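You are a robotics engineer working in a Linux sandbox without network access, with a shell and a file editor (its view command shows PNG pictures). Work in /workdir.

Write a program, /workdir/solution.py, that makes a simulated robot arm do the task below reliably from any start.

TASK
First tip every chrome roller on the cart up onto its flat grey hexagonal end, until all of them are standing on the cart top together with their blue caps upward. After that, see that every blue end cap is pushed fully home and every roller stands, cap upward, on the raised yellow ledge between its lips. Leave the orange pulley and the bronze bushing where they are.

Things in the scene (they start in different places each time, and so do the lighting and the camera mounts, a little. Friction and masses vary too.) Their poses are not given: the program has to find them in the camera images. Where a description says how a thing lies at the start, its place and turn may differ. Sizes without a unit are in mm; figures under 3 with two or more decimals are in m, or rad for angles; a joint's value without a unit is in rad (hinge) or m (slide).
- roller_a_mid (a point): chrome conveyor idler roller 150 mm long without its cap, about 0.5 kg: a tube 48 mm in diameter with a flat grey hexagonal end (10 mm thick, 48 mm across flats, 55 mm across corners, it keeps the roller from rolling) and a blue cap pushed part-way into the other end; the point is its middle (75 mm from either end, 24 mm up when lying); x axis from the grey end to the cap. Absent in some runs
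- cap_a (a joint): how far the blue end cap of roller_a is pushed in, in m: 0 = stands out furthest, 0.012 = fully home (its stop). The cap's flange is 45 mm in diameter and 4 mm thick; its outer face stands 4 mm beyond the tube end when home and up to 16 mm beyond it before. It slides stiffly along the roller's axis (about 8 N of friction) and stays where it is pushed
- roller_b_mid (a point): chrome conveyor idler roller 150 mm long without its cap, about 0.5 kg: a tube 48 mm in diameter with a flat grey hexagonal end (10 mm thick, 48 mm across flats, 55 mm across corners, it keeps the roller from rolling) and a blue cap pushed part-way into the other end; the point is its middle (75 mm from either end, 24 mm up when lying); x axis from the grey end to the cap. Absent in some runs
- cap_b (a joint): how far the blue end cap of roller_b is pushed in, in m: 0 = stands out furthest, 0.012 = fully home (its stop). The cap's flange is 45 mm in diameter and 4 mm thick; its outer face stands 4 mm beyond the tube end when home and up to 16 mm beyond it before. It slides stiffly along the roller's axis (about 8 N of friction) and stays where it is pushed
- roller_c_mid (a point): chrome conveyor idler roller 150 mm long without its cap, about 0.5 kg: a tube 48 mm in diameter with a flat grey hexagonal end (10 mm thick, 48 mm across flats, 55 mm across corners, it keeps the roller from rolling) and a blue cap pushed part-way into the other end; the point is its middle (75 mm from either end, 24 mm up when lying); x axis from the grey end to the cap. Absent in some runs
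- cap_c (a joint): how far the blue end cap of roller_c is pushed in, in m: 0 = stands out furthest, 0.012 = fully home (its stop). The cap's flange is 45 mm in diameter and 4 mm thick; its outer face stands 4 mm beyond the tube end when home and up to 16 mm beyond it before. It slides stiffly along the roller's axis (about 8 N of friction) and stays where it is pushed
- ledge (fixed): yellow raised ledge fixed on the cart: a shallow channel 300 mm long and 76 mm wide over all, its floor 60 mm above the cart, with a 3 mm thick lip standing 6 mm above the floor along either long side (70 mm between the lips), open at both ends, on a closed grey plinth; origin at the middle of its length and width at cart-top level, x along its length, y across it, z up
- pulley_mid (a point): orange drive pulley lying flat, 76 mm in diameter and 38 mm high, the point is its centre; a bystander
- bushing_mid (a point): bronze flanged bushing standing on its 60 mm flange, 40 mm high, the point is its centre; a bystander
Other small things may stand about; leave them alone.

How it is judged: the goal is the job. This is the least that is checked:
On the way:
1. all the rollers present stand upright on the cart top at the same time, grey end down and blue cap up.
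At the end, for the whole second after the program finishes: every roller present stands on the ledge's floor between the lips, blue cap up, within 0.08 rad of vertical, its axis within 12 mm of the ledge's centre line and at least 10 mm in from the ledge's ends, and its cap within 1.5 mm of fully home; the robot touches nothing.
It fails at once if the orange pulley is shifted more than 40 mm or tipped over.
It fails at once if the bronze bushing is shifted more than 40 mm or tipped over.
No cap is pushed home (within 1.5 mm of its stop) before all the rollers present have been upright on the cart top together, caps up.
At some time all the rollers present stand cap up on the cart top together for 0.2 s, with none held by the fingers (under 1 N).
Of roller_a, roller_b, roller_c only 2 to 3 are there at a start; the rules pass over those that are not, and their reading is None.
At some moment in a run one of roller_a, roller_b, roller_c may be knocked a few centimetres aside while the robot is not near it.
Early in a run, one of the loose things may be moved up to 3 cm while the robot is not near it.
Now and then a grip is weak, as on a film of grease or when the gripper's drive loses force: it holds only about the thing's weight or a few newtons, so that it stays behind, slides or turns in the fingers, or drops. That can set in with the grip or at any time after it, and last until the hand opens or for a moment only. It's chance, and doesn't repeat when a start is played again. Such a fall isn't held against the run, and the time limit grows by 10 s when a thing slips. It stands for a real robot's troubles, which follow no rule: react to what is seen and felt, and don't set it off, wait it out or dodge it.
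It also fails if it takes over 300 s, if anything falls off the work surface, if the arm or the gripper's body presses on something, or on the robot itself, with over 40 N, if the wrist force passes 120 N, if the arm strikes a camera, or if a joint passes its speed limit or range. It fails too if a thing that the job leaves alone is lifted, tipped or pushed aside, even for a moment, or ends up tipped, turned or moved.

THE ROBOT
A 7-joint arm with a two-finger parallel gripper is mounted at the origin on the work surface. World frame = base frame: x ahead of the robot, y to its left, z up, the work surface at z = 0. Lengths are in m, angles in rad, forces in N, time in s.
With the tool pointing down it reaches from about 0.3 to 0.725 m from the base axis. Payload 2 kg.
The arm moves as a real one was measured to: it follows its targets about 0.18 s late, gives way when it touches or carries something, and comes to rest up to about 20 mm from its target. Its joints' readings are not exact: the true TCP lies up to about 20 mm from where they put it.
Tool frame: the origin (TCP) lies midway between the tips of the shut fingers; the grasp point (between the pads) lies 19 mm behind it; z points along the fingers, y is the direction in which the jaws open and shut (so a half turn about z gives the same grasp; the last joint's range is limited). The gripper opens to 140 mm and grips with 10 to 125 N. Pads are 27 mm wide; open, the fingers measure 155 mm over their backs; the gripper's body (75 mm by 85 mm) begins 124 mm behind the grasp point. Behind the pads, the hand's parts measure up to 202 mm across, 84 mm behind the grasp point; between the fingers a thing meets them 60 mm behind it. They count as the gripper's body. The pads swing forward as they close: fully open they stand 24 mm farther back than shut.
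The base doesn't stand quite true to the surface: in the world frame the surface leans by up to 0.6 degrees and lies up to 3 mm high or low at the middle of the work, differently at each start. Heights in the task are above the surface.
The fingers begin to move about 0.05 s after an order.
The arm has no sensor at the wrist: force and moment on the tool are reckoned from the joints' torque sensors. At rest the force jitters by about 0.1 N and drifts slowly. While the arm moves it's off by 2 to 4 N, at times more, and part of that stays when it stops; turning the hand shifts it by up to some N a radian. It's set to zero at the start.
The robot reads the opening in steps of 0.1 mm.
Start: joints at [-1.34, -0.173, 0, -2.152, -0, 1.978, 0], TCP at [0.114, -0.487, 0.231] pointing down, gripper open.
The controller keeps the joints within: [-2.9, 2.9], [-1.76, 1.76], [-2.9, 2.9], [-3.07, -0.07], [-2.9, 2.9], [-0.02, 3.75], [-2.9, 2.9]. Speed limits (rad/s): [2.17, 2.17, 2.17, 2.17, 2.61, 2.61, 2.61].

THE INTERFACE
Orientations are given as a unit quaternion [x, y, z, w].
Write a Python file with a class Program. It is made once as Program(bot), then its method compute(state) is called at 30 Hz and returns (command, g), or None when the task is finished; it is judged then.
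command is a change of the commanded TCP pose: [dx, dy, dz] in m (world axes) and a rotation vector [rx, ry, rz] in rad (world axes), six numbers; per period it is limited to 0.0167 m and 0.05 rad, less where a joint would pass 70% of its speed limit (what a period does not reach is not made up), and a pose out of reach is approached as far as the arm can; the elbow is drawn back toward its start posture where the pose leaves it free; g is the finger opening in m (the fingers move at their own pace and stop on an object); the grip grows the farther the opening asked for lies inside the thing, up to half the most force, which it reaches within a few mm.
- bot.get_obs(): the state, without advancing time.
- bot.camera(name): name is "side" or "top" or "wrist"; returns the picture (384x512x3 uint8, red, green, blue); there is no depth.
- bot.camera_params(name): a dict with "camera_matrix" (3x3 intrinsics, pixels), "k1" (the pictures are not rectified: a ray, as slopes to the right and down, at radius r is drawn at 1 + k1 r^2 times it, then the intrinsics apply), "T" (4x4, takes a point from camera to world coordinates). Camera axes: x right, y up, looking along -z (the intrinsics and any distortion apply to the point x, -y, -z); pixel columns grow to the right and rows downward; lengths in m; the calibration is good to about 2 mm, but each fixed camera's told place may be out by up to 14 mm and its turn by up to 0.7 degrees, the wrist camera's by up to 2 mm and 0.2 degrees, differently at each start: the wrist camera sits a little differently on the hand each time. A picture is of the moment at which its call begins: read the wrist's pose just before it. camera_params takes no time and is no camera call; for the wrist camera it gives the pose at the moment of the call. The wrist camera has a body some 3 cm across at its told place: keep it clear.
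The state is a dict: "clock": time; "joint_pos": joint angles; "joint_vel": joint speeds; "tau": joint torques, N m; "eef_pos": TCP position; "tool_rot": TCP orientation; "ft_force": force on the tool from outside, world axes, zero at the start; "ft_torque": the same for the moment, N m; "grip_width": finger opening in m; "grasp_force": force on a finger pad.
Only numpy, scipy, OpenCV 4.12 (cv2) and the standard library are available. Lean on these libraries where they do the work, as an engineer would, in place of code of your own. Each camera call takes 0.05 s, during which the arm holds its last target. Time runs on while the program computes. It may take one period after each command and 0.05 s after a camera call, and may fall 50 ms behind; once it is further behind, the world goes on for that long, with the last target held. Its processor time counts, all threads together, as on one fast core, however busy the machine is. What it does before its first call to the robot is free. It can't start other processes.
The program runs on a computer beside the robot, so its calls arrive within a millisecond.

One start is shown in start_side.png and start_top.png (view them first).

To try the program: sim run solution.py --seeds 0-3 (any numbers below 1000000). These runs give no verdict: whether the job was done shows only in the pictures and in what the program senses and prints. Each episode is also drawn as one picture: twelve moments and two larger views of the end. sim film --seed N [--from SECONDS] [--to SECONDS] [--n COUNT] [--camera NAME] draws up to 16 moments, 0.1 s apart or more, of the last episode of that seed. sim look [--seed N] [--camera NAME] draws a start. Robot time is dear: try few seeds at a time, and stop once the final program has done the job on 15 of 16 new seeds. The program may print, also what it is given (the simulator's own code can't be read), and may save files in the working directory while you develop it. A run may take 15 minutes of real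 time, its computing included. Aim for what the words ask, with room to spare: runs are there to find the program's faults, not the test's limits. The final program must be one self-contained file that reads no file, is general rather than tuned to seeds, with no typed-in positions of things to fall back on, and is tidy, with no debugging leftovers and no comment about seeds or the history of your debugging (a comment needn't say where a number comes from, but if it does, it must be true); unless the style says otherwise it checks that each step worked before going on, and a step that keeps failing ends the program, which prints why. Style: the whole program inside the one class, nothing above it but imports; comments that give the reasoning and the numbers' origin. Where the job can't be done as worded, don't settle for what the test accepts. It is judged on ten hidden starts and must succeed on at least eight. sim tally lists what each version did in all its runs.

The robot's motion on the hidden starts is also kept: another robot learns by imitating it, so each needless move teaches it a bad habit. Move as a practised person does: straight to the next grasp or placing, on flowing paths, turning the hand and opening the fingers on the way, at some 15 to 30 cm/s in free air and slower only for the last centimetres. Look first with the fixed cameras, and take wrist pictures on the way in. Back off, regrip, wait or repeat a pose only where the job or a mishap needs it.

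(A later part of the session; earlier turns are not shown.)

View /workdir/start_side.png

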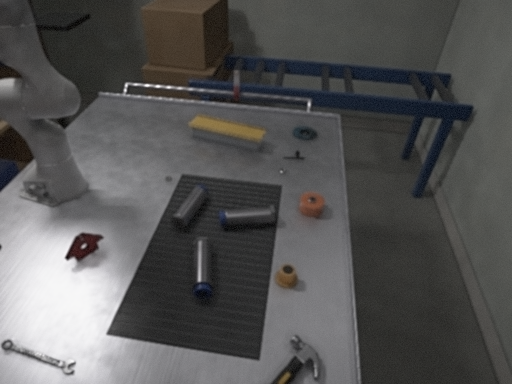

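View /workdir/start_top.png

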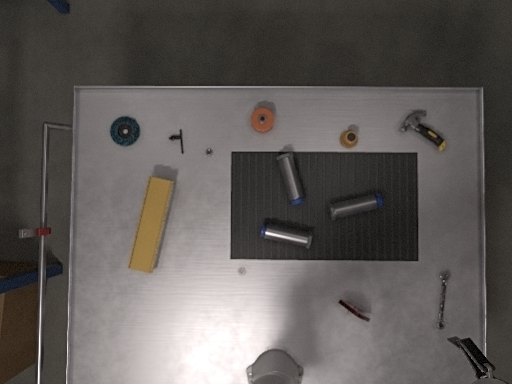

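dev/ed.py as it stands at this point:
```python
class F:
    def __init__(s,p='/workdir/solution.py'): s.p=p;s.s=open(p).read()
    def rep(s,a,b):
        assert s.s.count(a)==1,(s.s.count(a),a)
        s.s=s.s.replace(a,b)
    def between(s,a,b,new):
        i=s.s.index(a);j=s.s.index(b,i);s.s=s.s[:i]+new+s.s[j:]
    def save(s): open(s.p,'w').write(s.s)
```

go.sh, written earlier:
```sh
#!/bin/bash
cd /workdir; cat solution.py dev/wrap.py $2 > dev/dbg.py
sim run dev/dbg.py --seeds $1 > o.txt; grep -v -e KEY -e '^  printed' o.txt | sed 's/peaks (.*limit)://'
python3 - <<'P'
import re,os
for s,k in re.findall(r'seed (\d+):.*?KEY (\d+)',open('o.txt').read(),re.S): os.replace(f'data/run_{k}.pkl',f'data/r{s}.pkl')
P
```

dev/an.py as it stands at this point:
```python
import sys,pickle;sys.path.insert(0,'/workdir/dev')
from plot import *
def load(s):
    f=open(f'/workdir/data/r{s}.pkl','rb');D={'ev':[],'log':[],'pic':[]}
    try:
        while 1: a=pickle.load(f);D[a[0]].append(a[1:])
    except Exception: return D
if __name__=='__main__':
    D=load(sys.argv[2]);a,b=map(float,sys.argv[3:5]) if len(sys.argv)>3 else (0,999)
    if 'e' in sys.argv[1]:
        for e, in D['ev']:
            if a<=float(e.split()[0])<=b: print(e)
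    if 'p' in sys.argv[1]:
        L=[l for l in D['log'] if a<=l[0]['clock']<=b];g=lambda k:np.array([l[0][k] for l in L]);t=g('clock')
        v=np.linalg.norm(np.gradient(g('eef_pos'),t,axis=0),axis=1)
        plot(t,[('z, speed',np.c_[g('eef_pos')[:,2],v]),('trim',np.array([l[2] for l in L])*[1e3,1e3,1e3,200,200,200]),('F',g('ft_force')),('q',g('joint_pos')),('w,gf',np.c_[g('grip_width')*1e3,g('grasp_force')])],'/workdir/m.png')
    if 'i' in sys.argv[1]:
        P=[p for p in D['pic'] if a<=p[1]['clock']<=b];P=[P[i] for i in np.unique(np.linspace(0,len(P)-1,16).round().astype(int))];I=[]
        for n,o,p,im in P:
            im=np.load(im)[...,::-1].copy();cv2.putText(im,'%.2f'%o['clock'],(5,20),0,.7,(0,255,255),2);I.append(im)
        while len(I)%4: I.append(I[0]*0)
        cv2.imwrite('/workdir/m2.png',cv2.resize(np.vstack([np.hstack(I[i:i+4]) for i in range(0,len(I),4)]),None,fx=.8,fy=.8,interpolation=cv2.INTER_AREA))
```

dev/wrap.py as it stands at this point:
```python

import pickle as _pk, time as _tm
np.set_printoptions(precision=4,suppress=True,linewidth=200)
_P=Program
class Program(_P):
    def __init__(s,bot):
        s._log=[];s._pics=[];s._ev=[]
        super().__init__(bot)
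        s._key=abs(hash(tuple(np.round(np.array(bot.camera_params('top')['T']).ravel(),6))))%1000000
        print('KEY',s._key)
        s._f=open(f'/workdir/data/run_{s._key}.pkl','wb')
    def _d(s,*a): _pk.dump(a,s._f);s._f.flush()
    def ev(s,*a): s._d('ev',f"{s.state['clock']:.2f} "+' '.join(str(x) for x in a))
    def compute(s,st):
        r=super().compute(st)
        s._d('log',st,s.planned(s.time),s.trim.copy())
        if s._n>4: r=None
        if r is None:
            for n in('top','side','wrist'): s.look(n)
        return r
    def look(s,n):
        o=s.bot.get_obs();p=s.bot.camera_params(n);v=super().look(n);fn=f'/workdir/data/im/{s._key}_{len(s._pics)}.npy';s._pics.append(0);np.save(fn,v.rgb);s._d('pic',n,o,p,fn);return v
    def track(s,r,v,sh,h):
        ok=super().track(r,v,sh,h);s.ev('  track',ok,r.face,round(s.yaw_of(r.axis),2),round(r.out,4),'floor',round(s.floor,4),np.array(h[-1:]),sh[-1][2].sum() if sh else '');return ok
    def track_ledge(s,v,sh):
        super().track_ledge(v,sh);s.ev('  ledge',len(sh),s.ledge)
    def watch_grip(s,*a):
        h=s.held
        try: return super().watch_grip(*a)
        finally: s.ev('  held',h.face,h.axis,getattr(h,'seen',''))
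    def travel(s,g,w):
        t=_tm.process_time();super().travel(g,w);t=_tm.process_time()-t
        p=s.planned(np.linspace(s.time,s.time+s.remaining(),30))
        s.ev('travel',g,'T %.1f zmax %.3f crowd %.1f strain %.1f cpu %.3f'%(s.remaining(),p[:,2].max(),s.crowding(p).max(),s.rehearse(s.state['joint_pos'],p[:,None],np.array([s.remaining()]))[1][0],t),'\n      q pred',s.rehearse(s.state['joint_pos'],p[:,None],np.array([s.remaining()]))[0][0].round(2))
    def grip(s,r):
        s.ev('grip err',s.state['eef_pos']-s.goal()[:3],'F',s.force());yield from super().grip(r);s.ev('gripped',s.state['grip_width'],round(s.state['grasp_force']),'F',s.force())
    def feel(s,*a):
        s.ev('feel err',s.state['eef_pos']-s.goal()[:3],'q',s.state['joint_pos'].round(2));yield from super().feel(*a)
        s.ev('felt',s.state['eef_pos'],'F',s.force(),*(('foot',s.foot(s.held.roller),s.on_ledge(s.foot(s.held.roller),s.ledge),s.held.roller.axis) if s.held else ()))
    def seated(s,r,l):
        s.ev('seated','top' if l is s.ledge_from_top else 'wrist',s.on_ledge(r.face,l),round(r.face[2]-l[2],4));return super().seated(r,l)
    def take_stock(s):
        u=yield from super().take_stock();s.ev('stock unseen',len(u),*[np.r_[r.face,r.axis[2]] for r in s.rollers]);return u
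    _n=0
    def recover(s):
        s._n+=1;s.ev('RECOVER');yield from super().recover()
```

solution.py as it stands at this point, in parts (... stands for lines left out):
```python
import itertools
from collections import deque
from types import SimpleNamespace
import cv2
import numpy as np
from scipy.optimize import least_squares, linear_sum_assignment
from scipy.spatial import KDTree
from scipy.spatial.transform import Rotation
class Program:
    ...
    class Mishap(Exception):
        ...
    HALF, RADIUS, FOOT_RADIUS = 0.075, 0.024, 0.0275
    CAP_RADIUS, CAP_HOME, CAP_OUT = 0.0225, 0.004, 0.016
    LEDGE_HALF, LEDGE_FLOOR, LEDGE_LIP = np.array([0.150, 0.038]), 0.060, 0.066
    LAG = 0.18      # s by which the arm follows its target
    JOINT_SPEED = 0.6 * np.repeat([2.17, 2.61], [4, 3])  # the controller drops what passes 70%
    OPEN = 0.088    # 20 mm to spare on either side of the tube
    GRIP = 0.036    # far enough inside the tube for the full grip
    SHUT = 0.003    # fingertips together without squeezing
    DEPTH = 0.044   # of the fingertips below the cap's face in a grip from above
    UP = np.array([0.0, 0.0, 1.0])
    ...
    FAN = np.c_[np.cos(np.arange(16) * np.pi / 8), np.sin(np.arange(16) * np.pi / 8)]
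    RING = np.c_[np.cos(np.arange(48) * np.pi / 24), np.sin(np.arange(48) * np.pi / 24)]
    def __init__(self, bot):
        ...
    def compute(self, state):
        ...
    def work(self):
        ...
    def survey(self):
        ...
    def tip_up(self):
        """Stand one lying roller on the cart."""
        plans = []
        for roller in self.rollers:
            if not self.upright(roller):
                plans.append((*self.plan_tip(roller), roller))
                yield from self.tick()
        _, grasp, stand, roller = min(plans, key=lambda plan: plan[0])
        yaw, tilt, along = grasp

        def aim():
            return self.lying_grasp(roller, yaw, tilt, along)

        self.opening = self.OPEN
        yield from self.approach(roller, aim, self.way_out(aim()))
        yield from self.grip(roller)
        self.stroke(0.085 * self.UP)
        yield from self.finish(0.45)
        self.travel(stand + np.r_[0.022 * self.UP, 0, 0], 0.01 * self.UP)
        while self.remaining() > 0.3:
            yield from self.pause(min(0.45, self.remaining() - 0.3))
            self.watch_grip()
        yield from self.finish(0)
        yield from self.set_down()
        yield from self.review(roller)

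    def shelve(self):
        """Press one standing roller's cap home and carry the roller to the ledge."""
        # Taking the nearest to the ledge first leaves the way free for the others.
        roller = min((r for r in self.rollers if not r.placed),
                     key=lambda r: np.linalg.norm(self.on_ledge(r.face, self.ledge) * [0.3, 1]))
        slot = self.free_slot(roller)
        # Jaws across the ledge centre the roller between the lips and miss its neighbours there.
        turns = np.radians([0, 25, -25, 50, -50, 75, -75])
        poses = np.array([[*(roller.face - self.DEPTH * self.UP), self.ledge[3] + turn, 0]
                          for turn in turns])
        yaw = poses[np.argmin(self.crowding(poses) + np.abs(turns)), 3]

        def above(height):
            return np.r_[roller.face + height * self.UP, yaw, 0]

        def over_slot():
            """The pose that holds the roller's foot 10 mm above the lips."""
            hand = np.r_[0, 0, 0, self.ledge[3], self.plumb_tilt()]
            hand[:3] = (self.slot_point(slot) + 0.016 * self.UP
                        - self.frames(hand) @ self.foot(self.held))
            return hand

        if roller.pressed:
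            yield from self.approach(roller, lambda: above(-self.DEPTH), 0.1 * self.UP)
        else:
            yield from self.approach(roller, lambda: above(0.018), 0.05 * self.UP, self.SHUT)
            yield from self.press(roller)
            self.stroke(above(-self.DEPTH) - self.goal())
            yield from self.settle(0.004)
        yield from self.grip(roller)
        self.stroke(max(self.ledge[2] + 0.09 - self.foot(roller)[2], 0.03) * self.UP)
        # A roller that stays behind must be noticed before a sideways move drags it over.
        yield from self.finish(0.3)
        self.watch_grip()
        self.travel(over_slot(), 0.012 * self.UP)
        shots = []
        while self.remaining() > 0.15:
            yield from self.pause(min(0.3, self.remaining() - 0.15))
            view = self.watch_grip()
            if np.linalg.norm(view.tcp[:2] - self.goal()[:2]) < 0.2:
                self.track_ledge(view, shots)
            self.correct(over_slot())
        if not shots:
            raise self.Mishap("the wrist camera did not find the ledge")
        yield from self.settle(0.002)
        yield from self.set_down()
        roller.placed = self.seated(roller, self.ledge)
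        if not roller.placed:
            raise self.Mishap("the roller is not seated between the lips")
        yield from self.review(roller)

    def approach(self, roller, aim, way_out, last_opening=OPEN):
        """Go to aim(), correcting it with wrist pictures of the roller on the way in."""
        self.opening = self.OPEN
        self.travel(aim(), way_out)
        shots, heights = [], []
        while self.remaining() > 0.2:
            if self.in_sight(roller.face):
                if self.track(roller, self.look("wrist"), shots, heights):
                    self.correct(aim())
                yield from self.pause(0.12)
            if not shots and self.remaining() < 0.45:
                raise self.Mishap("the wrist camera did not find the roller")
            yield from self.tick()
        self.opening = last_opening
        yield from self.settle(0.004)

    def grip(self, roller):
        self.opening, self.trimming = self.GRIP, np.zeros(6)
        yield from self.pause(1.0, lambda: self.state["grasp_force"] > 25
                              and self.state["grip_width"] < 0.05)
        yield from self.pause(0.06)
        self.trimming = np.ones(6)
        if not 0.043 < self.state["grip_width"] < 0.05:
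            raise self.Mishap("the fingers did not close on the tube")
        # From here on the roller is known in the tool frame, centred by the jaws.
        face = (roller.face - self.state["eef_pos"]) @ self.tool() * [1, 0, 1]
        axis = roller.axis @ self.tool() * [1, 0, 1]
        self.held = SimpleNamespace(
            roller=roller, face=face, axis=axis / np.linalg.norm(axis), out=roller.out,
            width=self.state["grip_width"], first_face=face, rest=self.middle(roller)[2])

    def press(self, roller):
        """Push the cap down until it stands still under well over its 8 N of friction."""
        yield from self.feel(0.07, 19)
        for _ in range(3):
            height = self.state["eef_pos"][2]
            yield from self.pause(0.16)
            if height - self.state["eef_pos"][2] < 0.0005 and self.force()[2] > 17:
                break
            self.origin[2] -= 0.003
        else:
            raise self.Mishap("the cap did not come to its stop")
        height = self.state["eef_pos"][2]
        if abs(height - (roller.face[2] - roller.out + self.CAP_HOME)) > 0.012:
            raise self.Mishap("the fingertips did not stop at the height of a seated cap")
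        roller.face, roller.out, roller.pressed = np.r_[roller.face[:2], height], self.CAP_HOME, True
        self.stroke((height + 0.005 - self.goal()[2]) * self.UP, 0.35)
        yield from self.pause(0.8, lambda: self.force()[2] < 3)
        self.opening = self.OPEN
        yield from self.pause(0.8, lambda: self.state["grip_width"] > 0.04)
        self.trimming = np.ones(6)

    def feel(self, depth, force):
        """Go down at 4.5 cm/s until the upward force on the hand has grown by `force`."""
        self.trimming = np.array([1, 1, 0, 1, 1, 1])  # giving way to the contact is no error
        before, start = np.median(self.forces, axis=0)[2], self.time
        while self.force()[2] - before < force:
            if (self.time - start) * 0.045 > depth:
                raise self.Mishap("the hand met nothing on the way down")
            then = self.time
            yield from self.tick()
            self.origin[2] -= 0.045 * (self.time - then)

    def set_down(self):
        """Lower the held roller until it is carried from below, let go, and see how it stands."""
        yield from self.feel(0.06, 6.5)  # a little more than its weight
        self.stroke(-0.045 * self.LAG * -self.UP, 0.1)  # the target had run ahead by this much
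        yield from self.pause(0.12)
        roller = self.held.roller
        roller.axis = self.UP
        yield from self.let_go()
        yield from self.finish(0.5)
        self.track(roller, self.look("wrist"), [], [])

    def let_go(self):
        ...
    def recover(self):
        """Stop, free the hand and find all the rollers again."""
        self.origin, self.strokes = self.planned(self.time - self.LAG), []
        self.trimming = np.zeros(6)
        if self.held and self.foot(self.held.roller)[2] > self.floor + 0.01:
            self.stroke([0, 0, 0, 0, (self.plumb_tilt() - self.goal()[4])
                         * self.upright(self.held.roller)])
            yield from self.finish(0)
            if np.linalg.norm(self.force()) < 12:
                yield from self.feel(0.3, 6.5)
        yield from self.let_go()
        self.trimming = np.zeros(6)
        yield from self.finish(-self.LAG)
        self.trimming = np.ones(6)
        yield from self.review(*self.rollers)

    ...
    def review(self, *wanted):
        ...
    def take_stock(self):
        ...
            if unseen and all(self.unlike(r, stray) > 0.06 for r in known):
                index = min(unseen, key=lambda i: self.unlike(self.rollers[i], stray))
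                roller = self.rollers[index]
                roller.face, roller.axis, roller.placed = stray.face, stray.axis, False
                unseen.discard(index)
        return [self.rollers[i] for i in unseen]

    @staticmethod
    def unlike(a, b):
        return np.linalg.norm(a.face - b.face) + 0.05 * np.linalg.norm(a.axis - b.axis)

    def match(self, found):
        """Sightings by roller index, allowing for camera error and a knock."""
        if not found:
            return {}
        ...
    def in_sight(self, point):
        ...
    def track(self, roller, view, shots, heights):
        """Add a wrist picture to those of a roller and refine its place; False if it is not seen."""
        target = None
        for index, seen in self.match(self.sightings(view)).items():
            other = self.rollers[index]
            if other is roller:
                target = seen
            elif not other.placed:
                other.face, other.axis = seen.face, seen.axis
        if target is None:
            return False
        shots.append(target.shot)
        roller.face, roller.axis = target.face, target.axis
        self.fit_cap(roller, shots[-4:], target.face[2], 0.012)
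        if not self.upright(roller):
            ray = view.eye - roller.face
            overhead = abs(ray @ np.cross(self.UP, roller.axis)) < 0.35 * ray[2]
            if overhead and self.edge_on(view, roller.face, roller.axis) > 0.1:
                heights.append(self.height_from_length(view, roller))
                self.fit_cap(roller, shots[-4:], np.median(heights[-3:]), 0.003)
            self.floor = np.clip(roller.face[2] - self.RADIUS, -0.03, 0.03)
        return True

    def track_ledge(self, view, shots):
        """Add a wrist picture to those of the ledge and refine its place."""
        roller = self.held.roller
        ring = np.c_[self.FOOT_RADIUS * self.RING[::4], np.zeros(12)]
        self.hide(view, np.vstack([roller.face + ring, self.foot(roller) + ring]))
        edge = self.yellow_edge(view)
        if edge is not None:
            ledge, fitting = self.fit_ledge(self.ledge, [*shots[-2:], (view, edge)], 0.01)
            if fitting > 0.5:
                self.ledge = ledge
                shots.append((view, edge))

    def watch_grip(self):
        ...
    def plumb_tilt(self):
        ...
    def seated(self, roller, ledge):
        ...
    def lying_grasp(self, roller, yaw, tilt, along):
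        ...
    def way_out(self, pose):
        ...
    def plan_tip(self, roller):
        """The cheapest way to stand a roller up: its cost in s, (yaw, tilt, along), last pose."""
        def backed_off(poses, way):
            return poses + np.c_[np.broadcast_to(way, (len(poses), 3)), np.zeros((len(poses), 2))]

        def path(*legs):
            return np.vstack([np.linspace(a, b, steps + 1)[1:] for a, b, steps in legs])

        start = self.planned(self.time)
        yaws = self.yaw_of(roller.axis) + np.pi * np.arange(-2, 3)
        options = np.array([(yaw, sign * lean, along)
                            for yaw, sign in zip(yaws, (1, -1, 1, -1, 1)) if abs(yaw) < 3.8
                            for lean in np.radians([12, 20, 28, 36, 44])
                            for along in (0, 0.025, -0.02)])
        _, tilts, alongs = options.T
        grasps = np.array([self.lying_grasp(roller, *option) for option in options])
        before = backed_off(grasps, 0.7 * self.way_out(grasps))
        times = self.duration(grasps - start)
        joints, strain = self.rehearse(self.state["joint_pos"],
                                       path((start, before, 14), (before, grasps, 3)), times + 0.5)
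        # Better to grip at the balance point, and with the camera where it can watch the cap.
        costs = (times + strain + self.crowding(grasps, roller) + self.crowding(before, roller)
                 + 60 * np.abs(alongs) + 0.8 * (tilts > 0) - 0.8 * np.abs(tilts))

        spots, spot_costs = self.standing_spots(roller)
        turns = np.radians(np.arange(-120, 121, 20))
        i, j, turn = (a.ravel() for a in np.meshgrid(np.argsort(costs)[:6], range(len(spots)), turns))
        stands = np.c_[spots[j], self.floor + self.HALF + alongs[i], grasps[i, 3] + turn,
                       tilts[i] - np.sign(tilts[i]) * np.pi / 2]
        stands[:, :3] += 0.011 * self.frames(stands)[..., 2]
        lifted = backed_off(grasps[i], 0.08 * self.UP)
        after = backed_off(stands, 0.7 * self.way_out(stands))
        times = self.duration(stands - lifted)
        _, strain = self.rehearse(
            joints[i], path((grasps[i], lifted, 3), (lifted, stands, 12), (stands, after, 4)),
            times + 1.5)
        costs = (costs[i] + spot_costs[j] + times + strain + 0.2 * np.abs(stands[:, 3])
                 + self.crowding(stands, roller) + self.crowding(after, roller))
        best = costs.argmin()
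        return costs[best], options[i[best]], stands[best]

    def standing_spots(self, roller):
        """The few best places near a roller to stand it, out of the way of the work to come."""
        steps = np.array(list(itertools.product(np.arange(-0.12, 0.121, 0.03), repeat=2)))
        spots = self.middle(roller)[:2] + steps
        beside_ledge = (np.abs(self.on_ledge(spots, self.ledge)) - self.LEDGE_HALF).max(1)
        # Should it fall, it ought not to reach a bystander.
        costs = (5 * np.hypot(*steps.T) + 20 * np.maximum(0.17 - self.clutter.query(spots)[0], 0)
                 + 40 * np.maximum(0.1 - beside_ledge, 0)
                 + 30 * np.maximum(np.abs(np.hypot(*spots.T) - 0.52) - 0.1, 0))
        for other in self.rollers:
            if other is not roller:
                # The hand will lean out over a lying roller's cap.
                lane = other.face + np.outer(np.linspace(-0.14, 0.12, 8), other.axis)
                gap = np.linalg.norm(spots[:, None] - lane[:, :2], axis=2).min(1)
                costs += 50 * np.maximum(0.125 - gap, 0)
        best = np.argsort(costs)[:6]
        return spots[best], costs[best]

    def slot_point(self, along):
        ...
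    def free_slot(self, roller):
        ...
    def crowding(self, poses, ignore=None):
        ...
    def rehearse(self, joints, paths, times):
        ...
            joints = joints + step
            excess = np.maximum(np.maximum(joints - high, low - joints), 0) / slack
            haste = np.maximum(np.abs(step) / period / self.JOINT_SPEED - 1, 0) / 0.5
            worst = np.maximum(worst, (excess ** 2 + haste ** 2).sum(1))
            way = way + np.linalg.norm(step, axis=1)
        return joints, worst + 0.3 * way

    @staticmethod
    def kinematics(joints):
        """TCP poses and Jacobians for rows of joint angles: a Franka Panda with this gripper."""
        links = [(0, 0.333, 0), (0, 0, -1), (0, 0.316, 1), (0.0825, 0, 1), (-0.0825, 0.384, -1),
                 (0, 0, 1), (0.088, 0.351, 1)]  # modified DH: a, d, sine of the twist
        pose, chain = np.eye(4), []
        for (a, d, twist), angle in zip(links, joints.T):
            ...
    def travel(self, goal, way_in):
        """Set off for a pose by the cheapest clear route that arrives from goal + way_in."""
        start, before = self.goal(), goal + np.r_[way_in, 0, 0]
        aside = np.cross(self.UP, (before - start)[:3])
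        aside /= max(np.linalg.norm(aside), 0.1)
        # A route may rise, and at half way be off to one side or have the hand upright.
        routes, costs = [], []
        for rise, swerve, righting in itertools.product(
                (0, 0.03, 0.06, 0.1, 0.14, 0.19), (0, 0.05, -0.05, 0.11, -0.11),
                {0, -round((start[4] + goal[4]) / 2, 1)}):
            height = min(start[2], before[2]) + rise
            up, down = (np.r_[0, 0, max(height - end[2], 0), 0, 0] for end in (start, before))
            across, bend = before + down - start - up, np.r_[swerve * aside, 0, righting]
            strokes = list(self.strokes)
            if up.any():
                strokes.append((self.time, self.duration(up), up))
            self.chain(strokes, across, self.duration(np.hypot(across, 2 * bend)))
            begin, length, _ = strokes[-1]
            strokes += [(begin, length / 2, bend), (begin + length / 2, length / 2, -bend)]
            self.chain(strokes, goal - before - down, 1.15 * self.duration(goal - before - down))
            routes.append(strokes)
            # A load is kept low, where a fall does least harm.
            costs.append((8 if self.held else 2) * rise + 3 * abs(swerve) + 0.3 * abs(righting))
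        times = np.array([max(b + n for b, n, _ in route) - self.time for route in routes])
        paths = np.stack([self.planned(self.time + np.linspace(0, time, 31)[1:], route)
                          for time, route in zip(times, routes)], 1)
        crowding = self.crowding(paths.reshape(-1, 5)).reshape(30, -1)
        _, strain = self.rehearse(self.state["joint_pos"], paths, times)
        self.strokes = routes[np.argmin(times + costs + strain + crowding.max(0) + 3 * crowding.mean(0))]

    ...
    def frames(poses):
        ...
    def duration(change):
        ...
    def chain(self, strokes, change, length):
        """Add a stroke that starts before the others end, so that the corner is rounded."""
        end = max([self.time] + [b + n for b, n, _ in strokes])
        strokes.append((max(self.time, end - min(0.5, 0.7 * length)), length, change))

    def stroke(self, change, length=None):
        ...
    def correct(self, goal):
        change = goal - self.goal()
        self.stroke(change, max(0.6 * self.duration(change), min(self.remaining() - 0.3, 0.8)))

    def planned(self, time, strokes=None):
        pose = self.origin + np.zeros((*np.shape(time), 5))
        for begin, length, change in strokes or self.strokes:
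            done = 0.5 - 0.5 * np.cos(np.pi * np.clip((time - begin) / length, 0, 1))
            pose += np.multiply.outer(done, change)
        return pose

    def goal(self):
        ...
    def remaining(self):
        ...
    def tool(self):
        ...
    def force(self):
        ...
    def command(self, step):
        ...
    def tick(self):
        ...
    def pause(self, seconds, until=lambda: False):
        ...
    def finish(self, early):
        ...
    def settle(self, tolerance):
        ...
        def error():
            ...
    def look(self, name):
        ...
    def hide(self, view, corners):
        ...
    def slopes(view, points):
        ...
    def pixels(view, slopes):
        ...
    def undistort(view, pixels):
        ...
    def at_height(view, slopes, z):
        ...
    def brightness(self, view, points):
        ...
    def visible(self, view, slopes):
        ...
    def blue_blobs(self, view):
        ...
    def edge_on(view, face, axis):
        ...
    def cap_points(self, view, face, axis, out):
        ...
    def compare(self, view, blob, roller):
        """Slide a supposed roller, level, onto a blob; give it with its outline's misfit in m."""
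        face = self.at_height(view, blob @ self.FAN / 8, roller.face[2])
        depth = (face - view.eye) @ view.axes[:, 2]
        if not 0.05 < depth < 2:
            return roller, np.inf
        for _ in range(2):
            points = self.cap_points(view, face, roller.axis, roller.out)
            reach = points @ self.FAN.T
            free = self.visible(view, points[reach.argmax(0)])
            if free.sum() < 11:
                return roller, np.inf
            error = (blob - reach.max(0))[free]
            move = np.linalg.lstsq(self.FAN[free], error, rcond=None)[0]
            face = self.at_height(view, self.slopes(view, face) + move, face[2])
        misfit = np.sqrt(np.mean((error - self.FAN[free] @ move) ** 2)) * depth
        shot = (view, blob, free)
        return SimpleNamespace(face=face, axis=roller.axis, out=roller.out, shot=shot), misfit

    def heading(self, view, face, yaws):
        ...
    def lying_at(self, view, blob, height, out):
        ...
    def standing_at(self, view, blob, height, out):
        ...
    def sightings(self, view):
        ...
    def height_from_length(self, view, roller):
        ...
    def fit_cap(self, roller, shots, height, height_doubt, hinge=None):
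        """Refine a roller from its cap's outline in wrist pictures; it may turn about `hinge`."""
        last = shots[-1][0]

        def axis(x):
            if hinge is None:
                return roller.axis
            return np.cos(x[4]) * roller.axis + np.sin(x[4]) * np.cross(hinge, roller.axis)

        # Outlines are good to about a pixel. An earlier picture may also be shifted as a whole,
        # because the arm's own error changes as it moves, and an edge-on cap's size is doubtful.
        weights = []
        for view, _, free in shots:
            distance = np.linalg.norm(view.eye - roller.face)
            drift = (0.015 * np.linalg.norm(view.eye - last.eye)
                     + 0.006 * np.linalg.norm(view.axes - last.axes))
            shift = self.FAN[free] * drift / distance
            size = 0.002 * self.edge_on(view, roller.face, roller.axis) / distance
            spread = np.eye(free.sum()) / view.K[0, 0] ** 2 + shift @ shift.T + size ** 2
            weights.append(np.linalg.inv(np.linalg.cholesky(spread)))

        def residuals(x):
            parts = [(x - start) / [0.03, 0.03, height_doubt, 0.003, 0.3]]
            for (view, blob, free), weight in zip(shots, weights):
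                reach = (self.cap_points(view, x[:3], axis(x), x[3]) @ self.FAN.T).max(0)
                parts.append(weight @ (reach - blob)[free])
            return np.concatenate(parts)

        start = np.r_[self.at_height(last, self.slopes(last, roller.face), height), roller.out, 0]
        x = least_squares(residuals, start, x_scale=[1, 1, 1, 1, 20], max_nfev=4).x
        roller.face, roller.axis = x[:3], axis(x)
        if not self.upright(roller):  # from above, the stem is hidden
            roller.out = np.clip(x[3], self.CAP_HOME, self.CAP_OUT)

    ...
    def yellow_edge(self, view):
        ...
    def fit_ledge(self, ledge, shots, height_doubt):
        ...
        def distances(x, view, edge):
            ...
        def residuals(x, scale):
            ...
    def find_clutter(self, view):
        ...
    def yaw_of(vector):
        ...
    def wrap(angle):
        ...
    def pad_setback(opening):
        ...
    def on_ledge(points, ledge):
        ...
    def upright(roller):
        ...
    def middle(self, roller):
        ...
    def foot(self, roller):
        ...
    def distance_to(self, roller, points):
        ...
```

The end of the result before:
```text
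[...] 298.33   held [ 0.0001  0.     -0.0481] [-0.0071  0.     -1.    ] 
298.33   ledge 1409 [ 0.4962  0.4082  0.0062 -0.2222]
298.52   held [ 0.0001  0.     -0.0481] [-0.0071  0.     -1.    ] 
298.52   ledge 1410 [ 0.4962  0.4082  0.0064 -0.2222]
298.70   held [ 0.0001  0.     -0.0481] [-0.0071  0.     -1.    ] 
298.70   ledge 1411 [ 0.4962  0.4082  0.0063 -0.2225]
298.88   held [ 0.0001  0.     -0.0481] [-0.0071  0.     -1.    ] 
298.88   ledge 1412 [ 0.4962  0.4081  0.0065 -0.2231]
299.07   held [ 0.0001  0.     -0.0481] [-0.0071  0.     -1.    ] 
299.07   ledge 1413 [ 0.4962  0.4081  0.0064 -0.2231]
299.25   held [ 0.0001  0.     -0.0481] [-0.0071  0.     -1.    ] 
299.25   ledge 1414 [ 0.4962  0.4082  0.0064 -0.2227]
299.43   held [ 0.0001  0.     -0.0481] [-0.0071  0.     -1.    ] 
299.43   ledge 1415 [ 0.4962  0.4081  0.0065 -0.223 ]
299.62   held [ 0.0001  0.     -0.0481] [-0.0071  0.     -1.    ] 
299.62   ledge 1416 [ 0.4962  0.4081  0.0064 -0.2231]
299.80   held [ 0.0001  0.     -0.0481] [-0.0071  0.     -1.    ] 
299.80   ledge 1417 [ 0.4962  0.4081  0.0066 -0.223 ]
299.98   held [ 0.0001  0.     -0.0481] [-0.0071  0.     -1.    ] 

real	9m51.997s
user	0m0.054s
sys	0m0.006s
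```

```bash
cd /workdir; python3 dev/an.py p 2 0 42; cat > dev/pk.py <<'E'
from an import *
D=load(sys.argv[1]);I=[]
for t in map(float,sys.argv[2:]):
    n,o,p,im=min(D['pic'],key=lambda p:abs(p[1]['clock']-t));im=np.load(im)[...,::-1].copy();cv2.putText(im,'%.2f'%o['clock'],(5,20),0,.7,(0,255,255),2);I.append(im)
while len(I)%3: I.append(I[0]*0)
cv2.imwrite('/workdir/m2.png',np.vstack([np.hstack(I[i:i+3]) for i in range(0,len(I),3)]))
E
python3 dev/pk.py 2 6.08 9.5 10.52 15.75 22.28 29.6 30.45 39.35 41.3
```

View /workdir/m.png

View /workdir/m2.png

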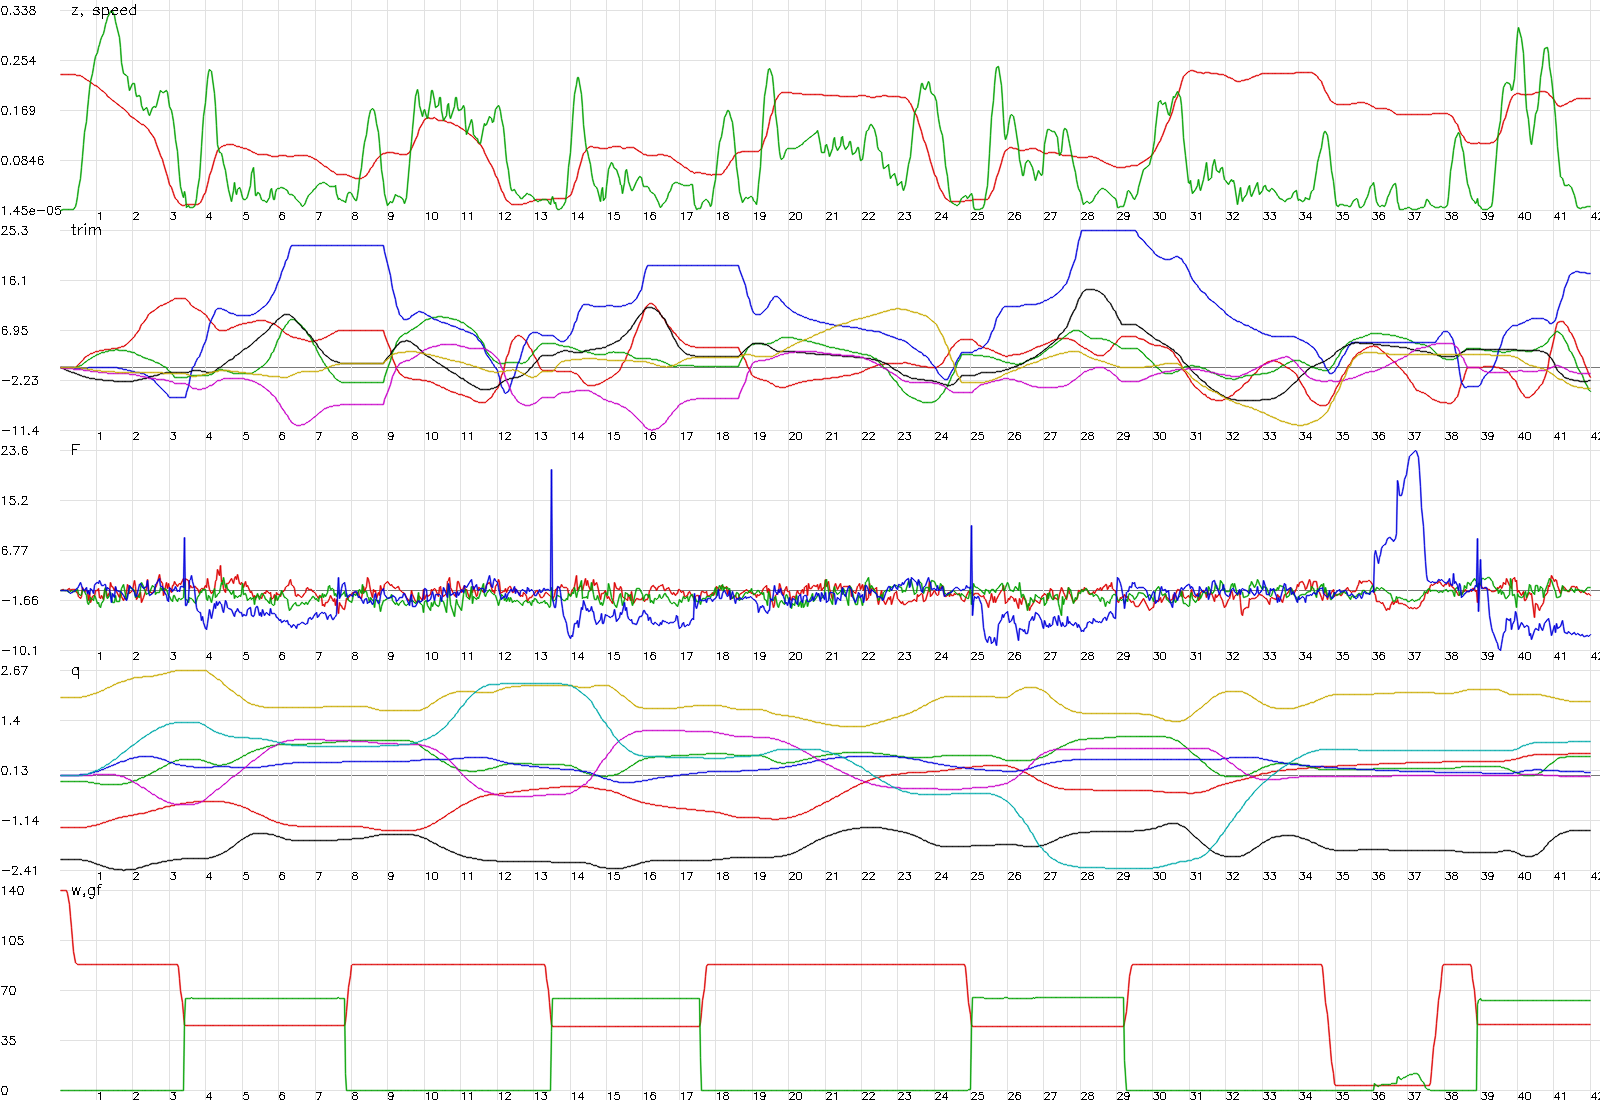

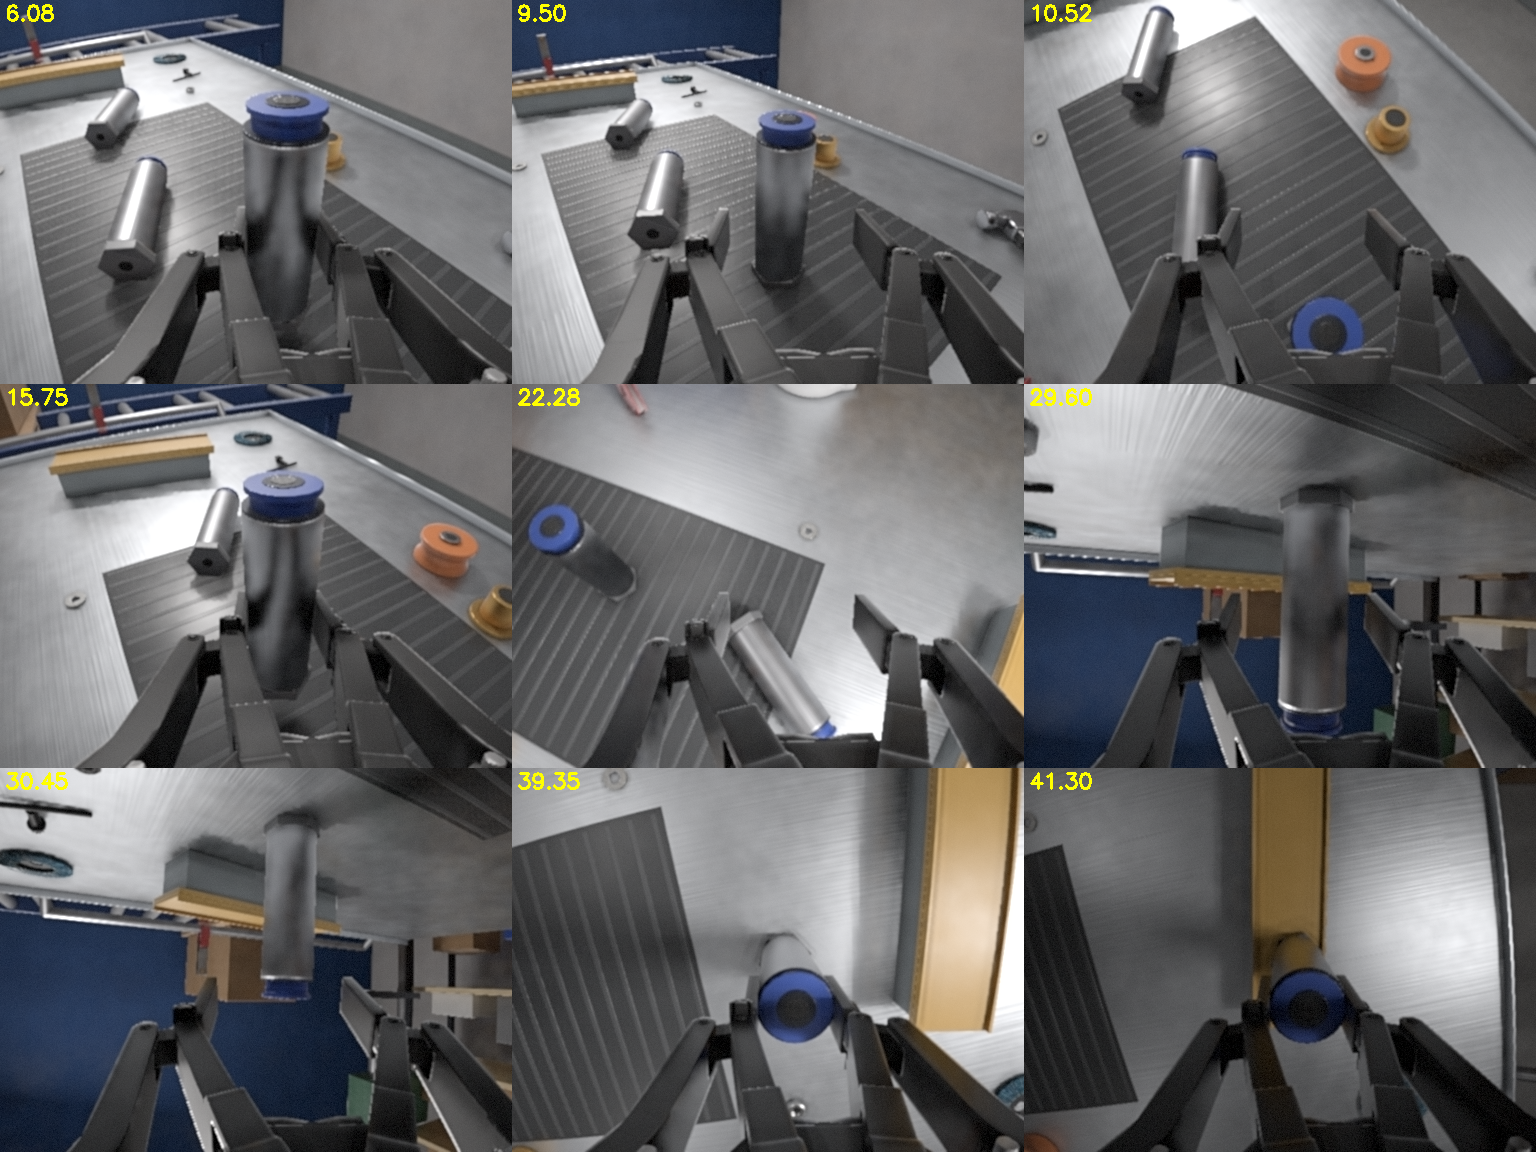

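```bash
cd /workdir; rm data/im/*; python3 - <<'E'
import sys;sys.path.insert(0,'dev')
from ed import F
f=F()
f.between("        self.opening = self.OPEN\n        yield from self.approach(roller, aim","        yield from self.review(roller)",'''        def over_spot():
            return self.holding(np.r_[stand[:2], self.floor + 0.02], stand[2])

        yield from self.approach(roller, aim, self.way_out(aim()))
        self.floor = self.middle(roller)[2] - self.RADIUS
        yield from self.grip(roller)
        self.stroke(0.085 * self.UP)
        yield from self.finish(0.5)
        for _ in self.under_way(over_spot(), 0.005 * self.UP, 0.5):
            pass
        arrival = self.travel(over_spot(), 0.005 * self.UP)
        for moment in np.arange(arrival - 0.3, self.time, -0.55)[::-1]:
            yield from self.pause(moment - self.time)
            if self.in_sight(roller.face):
                self.watch_grip(self.look("wrist"))
                self.correct(over_spot())
        yield from self.finish(0.15)
        yield from self.set_down(self.floor)
'''.replace('''        for _ in self.under_way(over_spot(), 0.005 * self.UP, 0.5):
            pass
''',''))
f.between('            """The pose that holds the roller\'s foot 10','        if roller.pressed','''            return self.holding(self.slot_point(slot) + 0.015 * self.UP, self.ledge[3])

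''')
f.rep("above(0.018), 0.05","above(0.015), 0.05")
f.between("        self.watch_grip()\n        self.travel(over_slot","        if not shots:\n            raise self.Mishap(\"the wrist camera did not find the ledge",'''        self.watch_grip(self.look("wrist"))
        arrival, shots = self.travel(over_slot(), 0.012 * self.UP), []
        for moment in np.arange(arrival - 0.2, self.time, -0.33)[::-1]:
            yield from self.pause(moment - self.time)
            view = self.look("wrist")
            self.watch_grip(view)
            if np.linalg.norm(view.tcp[:2] - self.goal()[:2]) < 0.22:
                self.track_ledge(view, shots)
            self.correct(over_slot())
''')
f.rep("        yield from self.set_down()\n","        yield from self.set_down(self.slot_point(slot)[2])\n")
f.between("        self.travel(aim(), way_out)","        self.opening = last_opening",'''        arrival, shots, heights = self.travel(aim(), way_out), [], []
        for early in (1.6, 1.25, 0.95, 0.7, 0.5, 0.3):
            if arrival - early < self.time - 0.1:
                continue
            yield from self.pause(arrival - early - self.time)
            if self.in_sight(roller.face) and self.track(roller, self.look("wrist"), shots, heights):
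                self.correct(aim())
            if not shots and early <= 0.5:
                raise self.Mishap("the wrist camera did not find the roller")
''')
f.rep(", first_face=face, rest=self.middle(roller)[2])",", first_face=face)")
f.rep("yield from self.feel(0.07, 19)","yield from self.feel(0.08, 19)")
f.between("    def feel(self","        roller = self.held.roller\n        roller.axis",'''    def feel(self, depth, force, landed=lambda: False):
        """Go down until the upward force has grown by `force`, or by 3 N if landed() agrees."""
        before, start = np.median(self.forces, axis=0)[2], self.time
        while (push := self.force()[2] - before) < (3 if landed() else force):
            if (self.time - start) * self.CREEP > depth:
                raise self.Mishap("the hand met nothing on the way down")
            self.trimming = np.array([1, 1, 0, 1, 1, 1]) * (push < 3)  # giving way is no error
            then = self.time
            yield from self.tick()
            self.origin[2] -= self.CREEP * (self.time - then)

    def set_down(self, surface):
        """Lower the held roller until it is carried from below, let go, and see how it stands."""
        heights = deque(maxlen=5)

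        def landed():
            # A tilted hand is so soft that the force grows slowly; the foot's stopping tells sooner.
            heights.append(self.foot(self.held.roller)[2])
            return len(heights) == 5 and np.ptp(heights) < 0.001 and heights[-1] < surface + 0.009

        yield from self.feel(0.1, 7.5, landed)  # its weight is about 5 N
''')
f.rep("yield from self.feel(0.3, 6.5)","yield from self.feel(0.3, 7.5)")
f.rep("    OPEN = ","    CREEP = 0.05    # m/s when feeling for a contact\n    OPEN = ")
f.between("        if target is None:\n            return False","        return True\n",'''        if target is None:
            return False
        ray = (view.eye - target.face) / np.linalg.norm(view.eye - target.face)
        if ray @ target.axis < -0.3:  # the tube hides too much of the cap
            return False
        shots.append(target.shot)
        height = target.face[2]
        self.fit_cap(target, shots[-4:], height, 0.01)
        if not self.upright(target):
            overhead = abs(ray @ np.cross(self.UP, target.axis)) < 0.35 * ray[2]
            if overhead and self.edge_on(view, target.face, target.axis) > 0.1:
                heights.append(self.height_from_length(view, target))
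                self.fit_cap(target, shots[-4:], np.median(heights[-3:]), 0.003)
            roller.out = target.out
        roller.face, roller.axis = target.face, target.axis
''')
f.between("    def watch_grip","    def seated",'''    def watch_grip(self, view):
        """See by its cap whether the roller has slid or turned in the fingers, and allow for it."""
        held = self.held
        seen = SimpleNamespace(face=view.tcp + view.tool @ held.face, axis=view.tool @ held.axis,
                               out=held.out)

        def misfit(blob):
            reach = (self.cap_points(view, seen.face, seen.axis, seen.out) @ self.FAN.T).max(0)
            return np.abs(reach - blob).mean() * view.K[0, 0]

        blob = min(self.blue_blobs(view), key=misfit, default=None)
        if blob is None or misfit(blob) > 100:
            return
        self.fit_cap(seen, [(view, blob, np.ones(16, bool))], None, 0.03, view.tool[:, 1])
        face, axis = (seen.face - view.tcp) @ view.tool, seen.axis @ view.tool
        if misfit(blob) > 1.5 or abs(face[1]) > 0.005:  # mixed up with something blue behind it
            return
        held.face = face
        if np.linalg.norm(axis - held.axis) > 0.12:  # less is within the outline's doubt
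            held.axis = axis
        beside_ledge = (np.abs(self.on_ledge(seen.face, self.ledge)) - self.LEDGE_HALF).max() > 0.05
        if (held.first_face - face) @ held.axis > 0.012 and face[2] > -0.034 and beside_ledge:
            raise self.Mishap("the roller is sliding out of the fingers")

    def plumb_tilt(self):
        """The hand's tilt, short of level, at which the held roller is upright."""
        return np.clip(-np.arctan2(self.held.axis[0], -self.held.axis[2]), -1.4, 1.4)

    def holding(self, foot, yaw):
        """The pose that holds the roller upright with its foot at a point."""
        pose = np.r_[0, 0, 0, yaw, self.plumb_tilt()]
        pose[:3] = foot - self.frames(pose) @ self.foot(self.held)
        return pose

''')
f.rep("        start = np.r_[self.at_height(last, self.slopes(last, roller.face), height), roller.out, 0]",
'''        if height is not None:
            roller.face = self.at_height(last, self.slopes(last, roller.face), height)
        start = np.r_[roller.face, roller.out, 0]''')
f.rep("        if not self.upright(roller):  # from above, the stem is hidden\n            roller.out","        roller.out")
f.rep("        if not 0.05 < depth < 2:","        if not 0.05 < depth < 4 * (view.eye - face)[2]:  # a flat ray says little about the place")
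f.rep("+ 0.8 * (tilts > 0) - 0.8 * np.abs(tilts))","+ 0.6 * (tilts > 0) - 2 * np.abs(tilts))")
f.rep("        # Better to grip at the balance point, and with the camera where it can watch the cap.","        # Better at the balance point, with the camera on the cap's side, and with the quarter\n        # turn shared evenly so that the hand ends well above the cart.")
f.between("        costs = (costs[i] + spot_costs[j]","    def standing_spots",'''        costs = (costs[i] + spot_costs[j] + times + strain + 1.4 * self.next_turn(roller, stands)
                 + self.crowding(stands, roller) + self.crowding(after, roller))
        best = costs.argmin()
        return costs[best], options[i[best]], np.r_[spots[j[best]], stands[best, 3]]

    def next_turn(self, roller, poses):
        """Roughly how long the hand must turn from each pose for whatever it grips next."""
        nexts = [(yaw, 0.6 * (-1) ** k)
                 for other in self.rollers if other is not roller and not self.upright(other)
                 for k, yaw in enumerate(self.yaw_of(other.axis) + np.pi * np.arange(-2, 3))
                 if abs(yaw - self.yaw_of(other.face)) < 2.0] or [(self.ledge[3], 0)]
        return np.linalg.norm(poses[:, None, 3:] - nexts, axis=2).min(1) / self.TURN_SPEED

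''')
f.rep("its cost in s, (yaw, tilt, along), last pose.","cost, grasp (yaw, tilt, along), end (x, y, yaw).")
f.rep("    CREEP = ","    SPEED, TURN_SPEED, RAMP = 0.27, 1.2, 0.5  # m/s and rad/s in free air, and s to reach them\n    CREEP = ")
f.rep("        self.strokes = routes[np.argmin(times + costs + strain + crowding.max(0) + 3 * crowding.mean(0))]",
"        best = np.argmin(times + costs + strain + crowding.max(0) + 3 * crowding.mean(0))\n        self.strokes = routes[best]\n        return self.time + times[best]")
f.rep('"""Set off for a pose by the cheapest clear route that arrives from goal + way_in."""','"""Set off for a pose by the best route that ends from goal + way_in; give the arrival time."""')
f.between("    @staticmethod\n    def duration","    def chain",'''    def duration(self, change):
        """Time for a stroke that speeds up and slows down evenly."""
        steady = np.maximum(np.linalg.norm(change[..., :3], axis=-1) / self.SPEED,
                            np.linalg.norm(change[..., 3:], axis=-1) / self.TURN_SPEED)
        short = np.maximum(2 * np.sqrt(steady * self.RAMP), 0.3)
        return np.where(steady > self.RAMP, steady + self.RAMP, short)[()]

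''')
f.rep("end - min(0.5, 0.7 * length))","end - min(self.RAMP, 0.7 * length))")
f.rep("max(0.6 * self.duration(change), min(self.remaining() - 0.3, 0.8))","max(self.duration(change), min(self.remaining() - 0.3, 0.8))")
f.rep('''            done = 0.5 - 0.5 * np.cos(np.pi * np.clip((time - begin) / length, 0, 1))
''','''            ramp, run = min(self.RAMP, length / 2), np.clip(time - begin, 0, length)
            rising, falling = np.minimum(run, ramp), np.maximum(run - length + ramp, 0)
            done = (run - rising + (rising ** 2 - falling ** 2) / (2 * ramp)) / (length - ramp)
''')
f.save()
f=F('dev/wrap.py')
f.rep("if s._n>4: r=None","if s._n>4 or st['clock']>130: r=None")
f.save()
E
time dev/go.sh 2; python3 dev/an.py ep 2 | head -230
```

View /workdir/m.png

```text
seed 2: stopped at 0.15 s: the program stopped with an error, or used up its computing time (0.15 s)
   {'wrist_N': 0.03, 'joint_speed': 0.0}
    Traceback (most recent call last):
      File "/workdir/dev/dbg.py", line 1116, in compute
        r=super().compute(st)
      File "/workdir/dev/dbg.py", line 72, in compute
        next(self.job)
        ~~~~^^^^^^^^^^
      File "/workdir/dev/dbg.py", line 91, in work
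        yield from self.tip_up()
      File "/workdir/dev/dbg.py", line 140, in tip_up
        yield from self.approach(roller, aim, self.way_out(aim()))
      File "/workdir/dev/dbg.py", line 207, in approach
        if arrival - early < self.time - 0.1:
           ~~~~~~~~^~~~~~~
    TypeError: unsupported operand type(s) for -: 'NoneType' and 'float'
1 run
0.15 travel [ 0.5599 -0.3196  0.0143 -1.1868 -0.4887] T 2.9 zmax 0.229 crowd 0.0 strain 0.8 cpu 0.022 
      q pred [-0.68  0.36  0.23 -2.19 -1.11  2.7   1.7 ]

real	0m1.727s
user	0m0.056s
sys	0m0.012s
```

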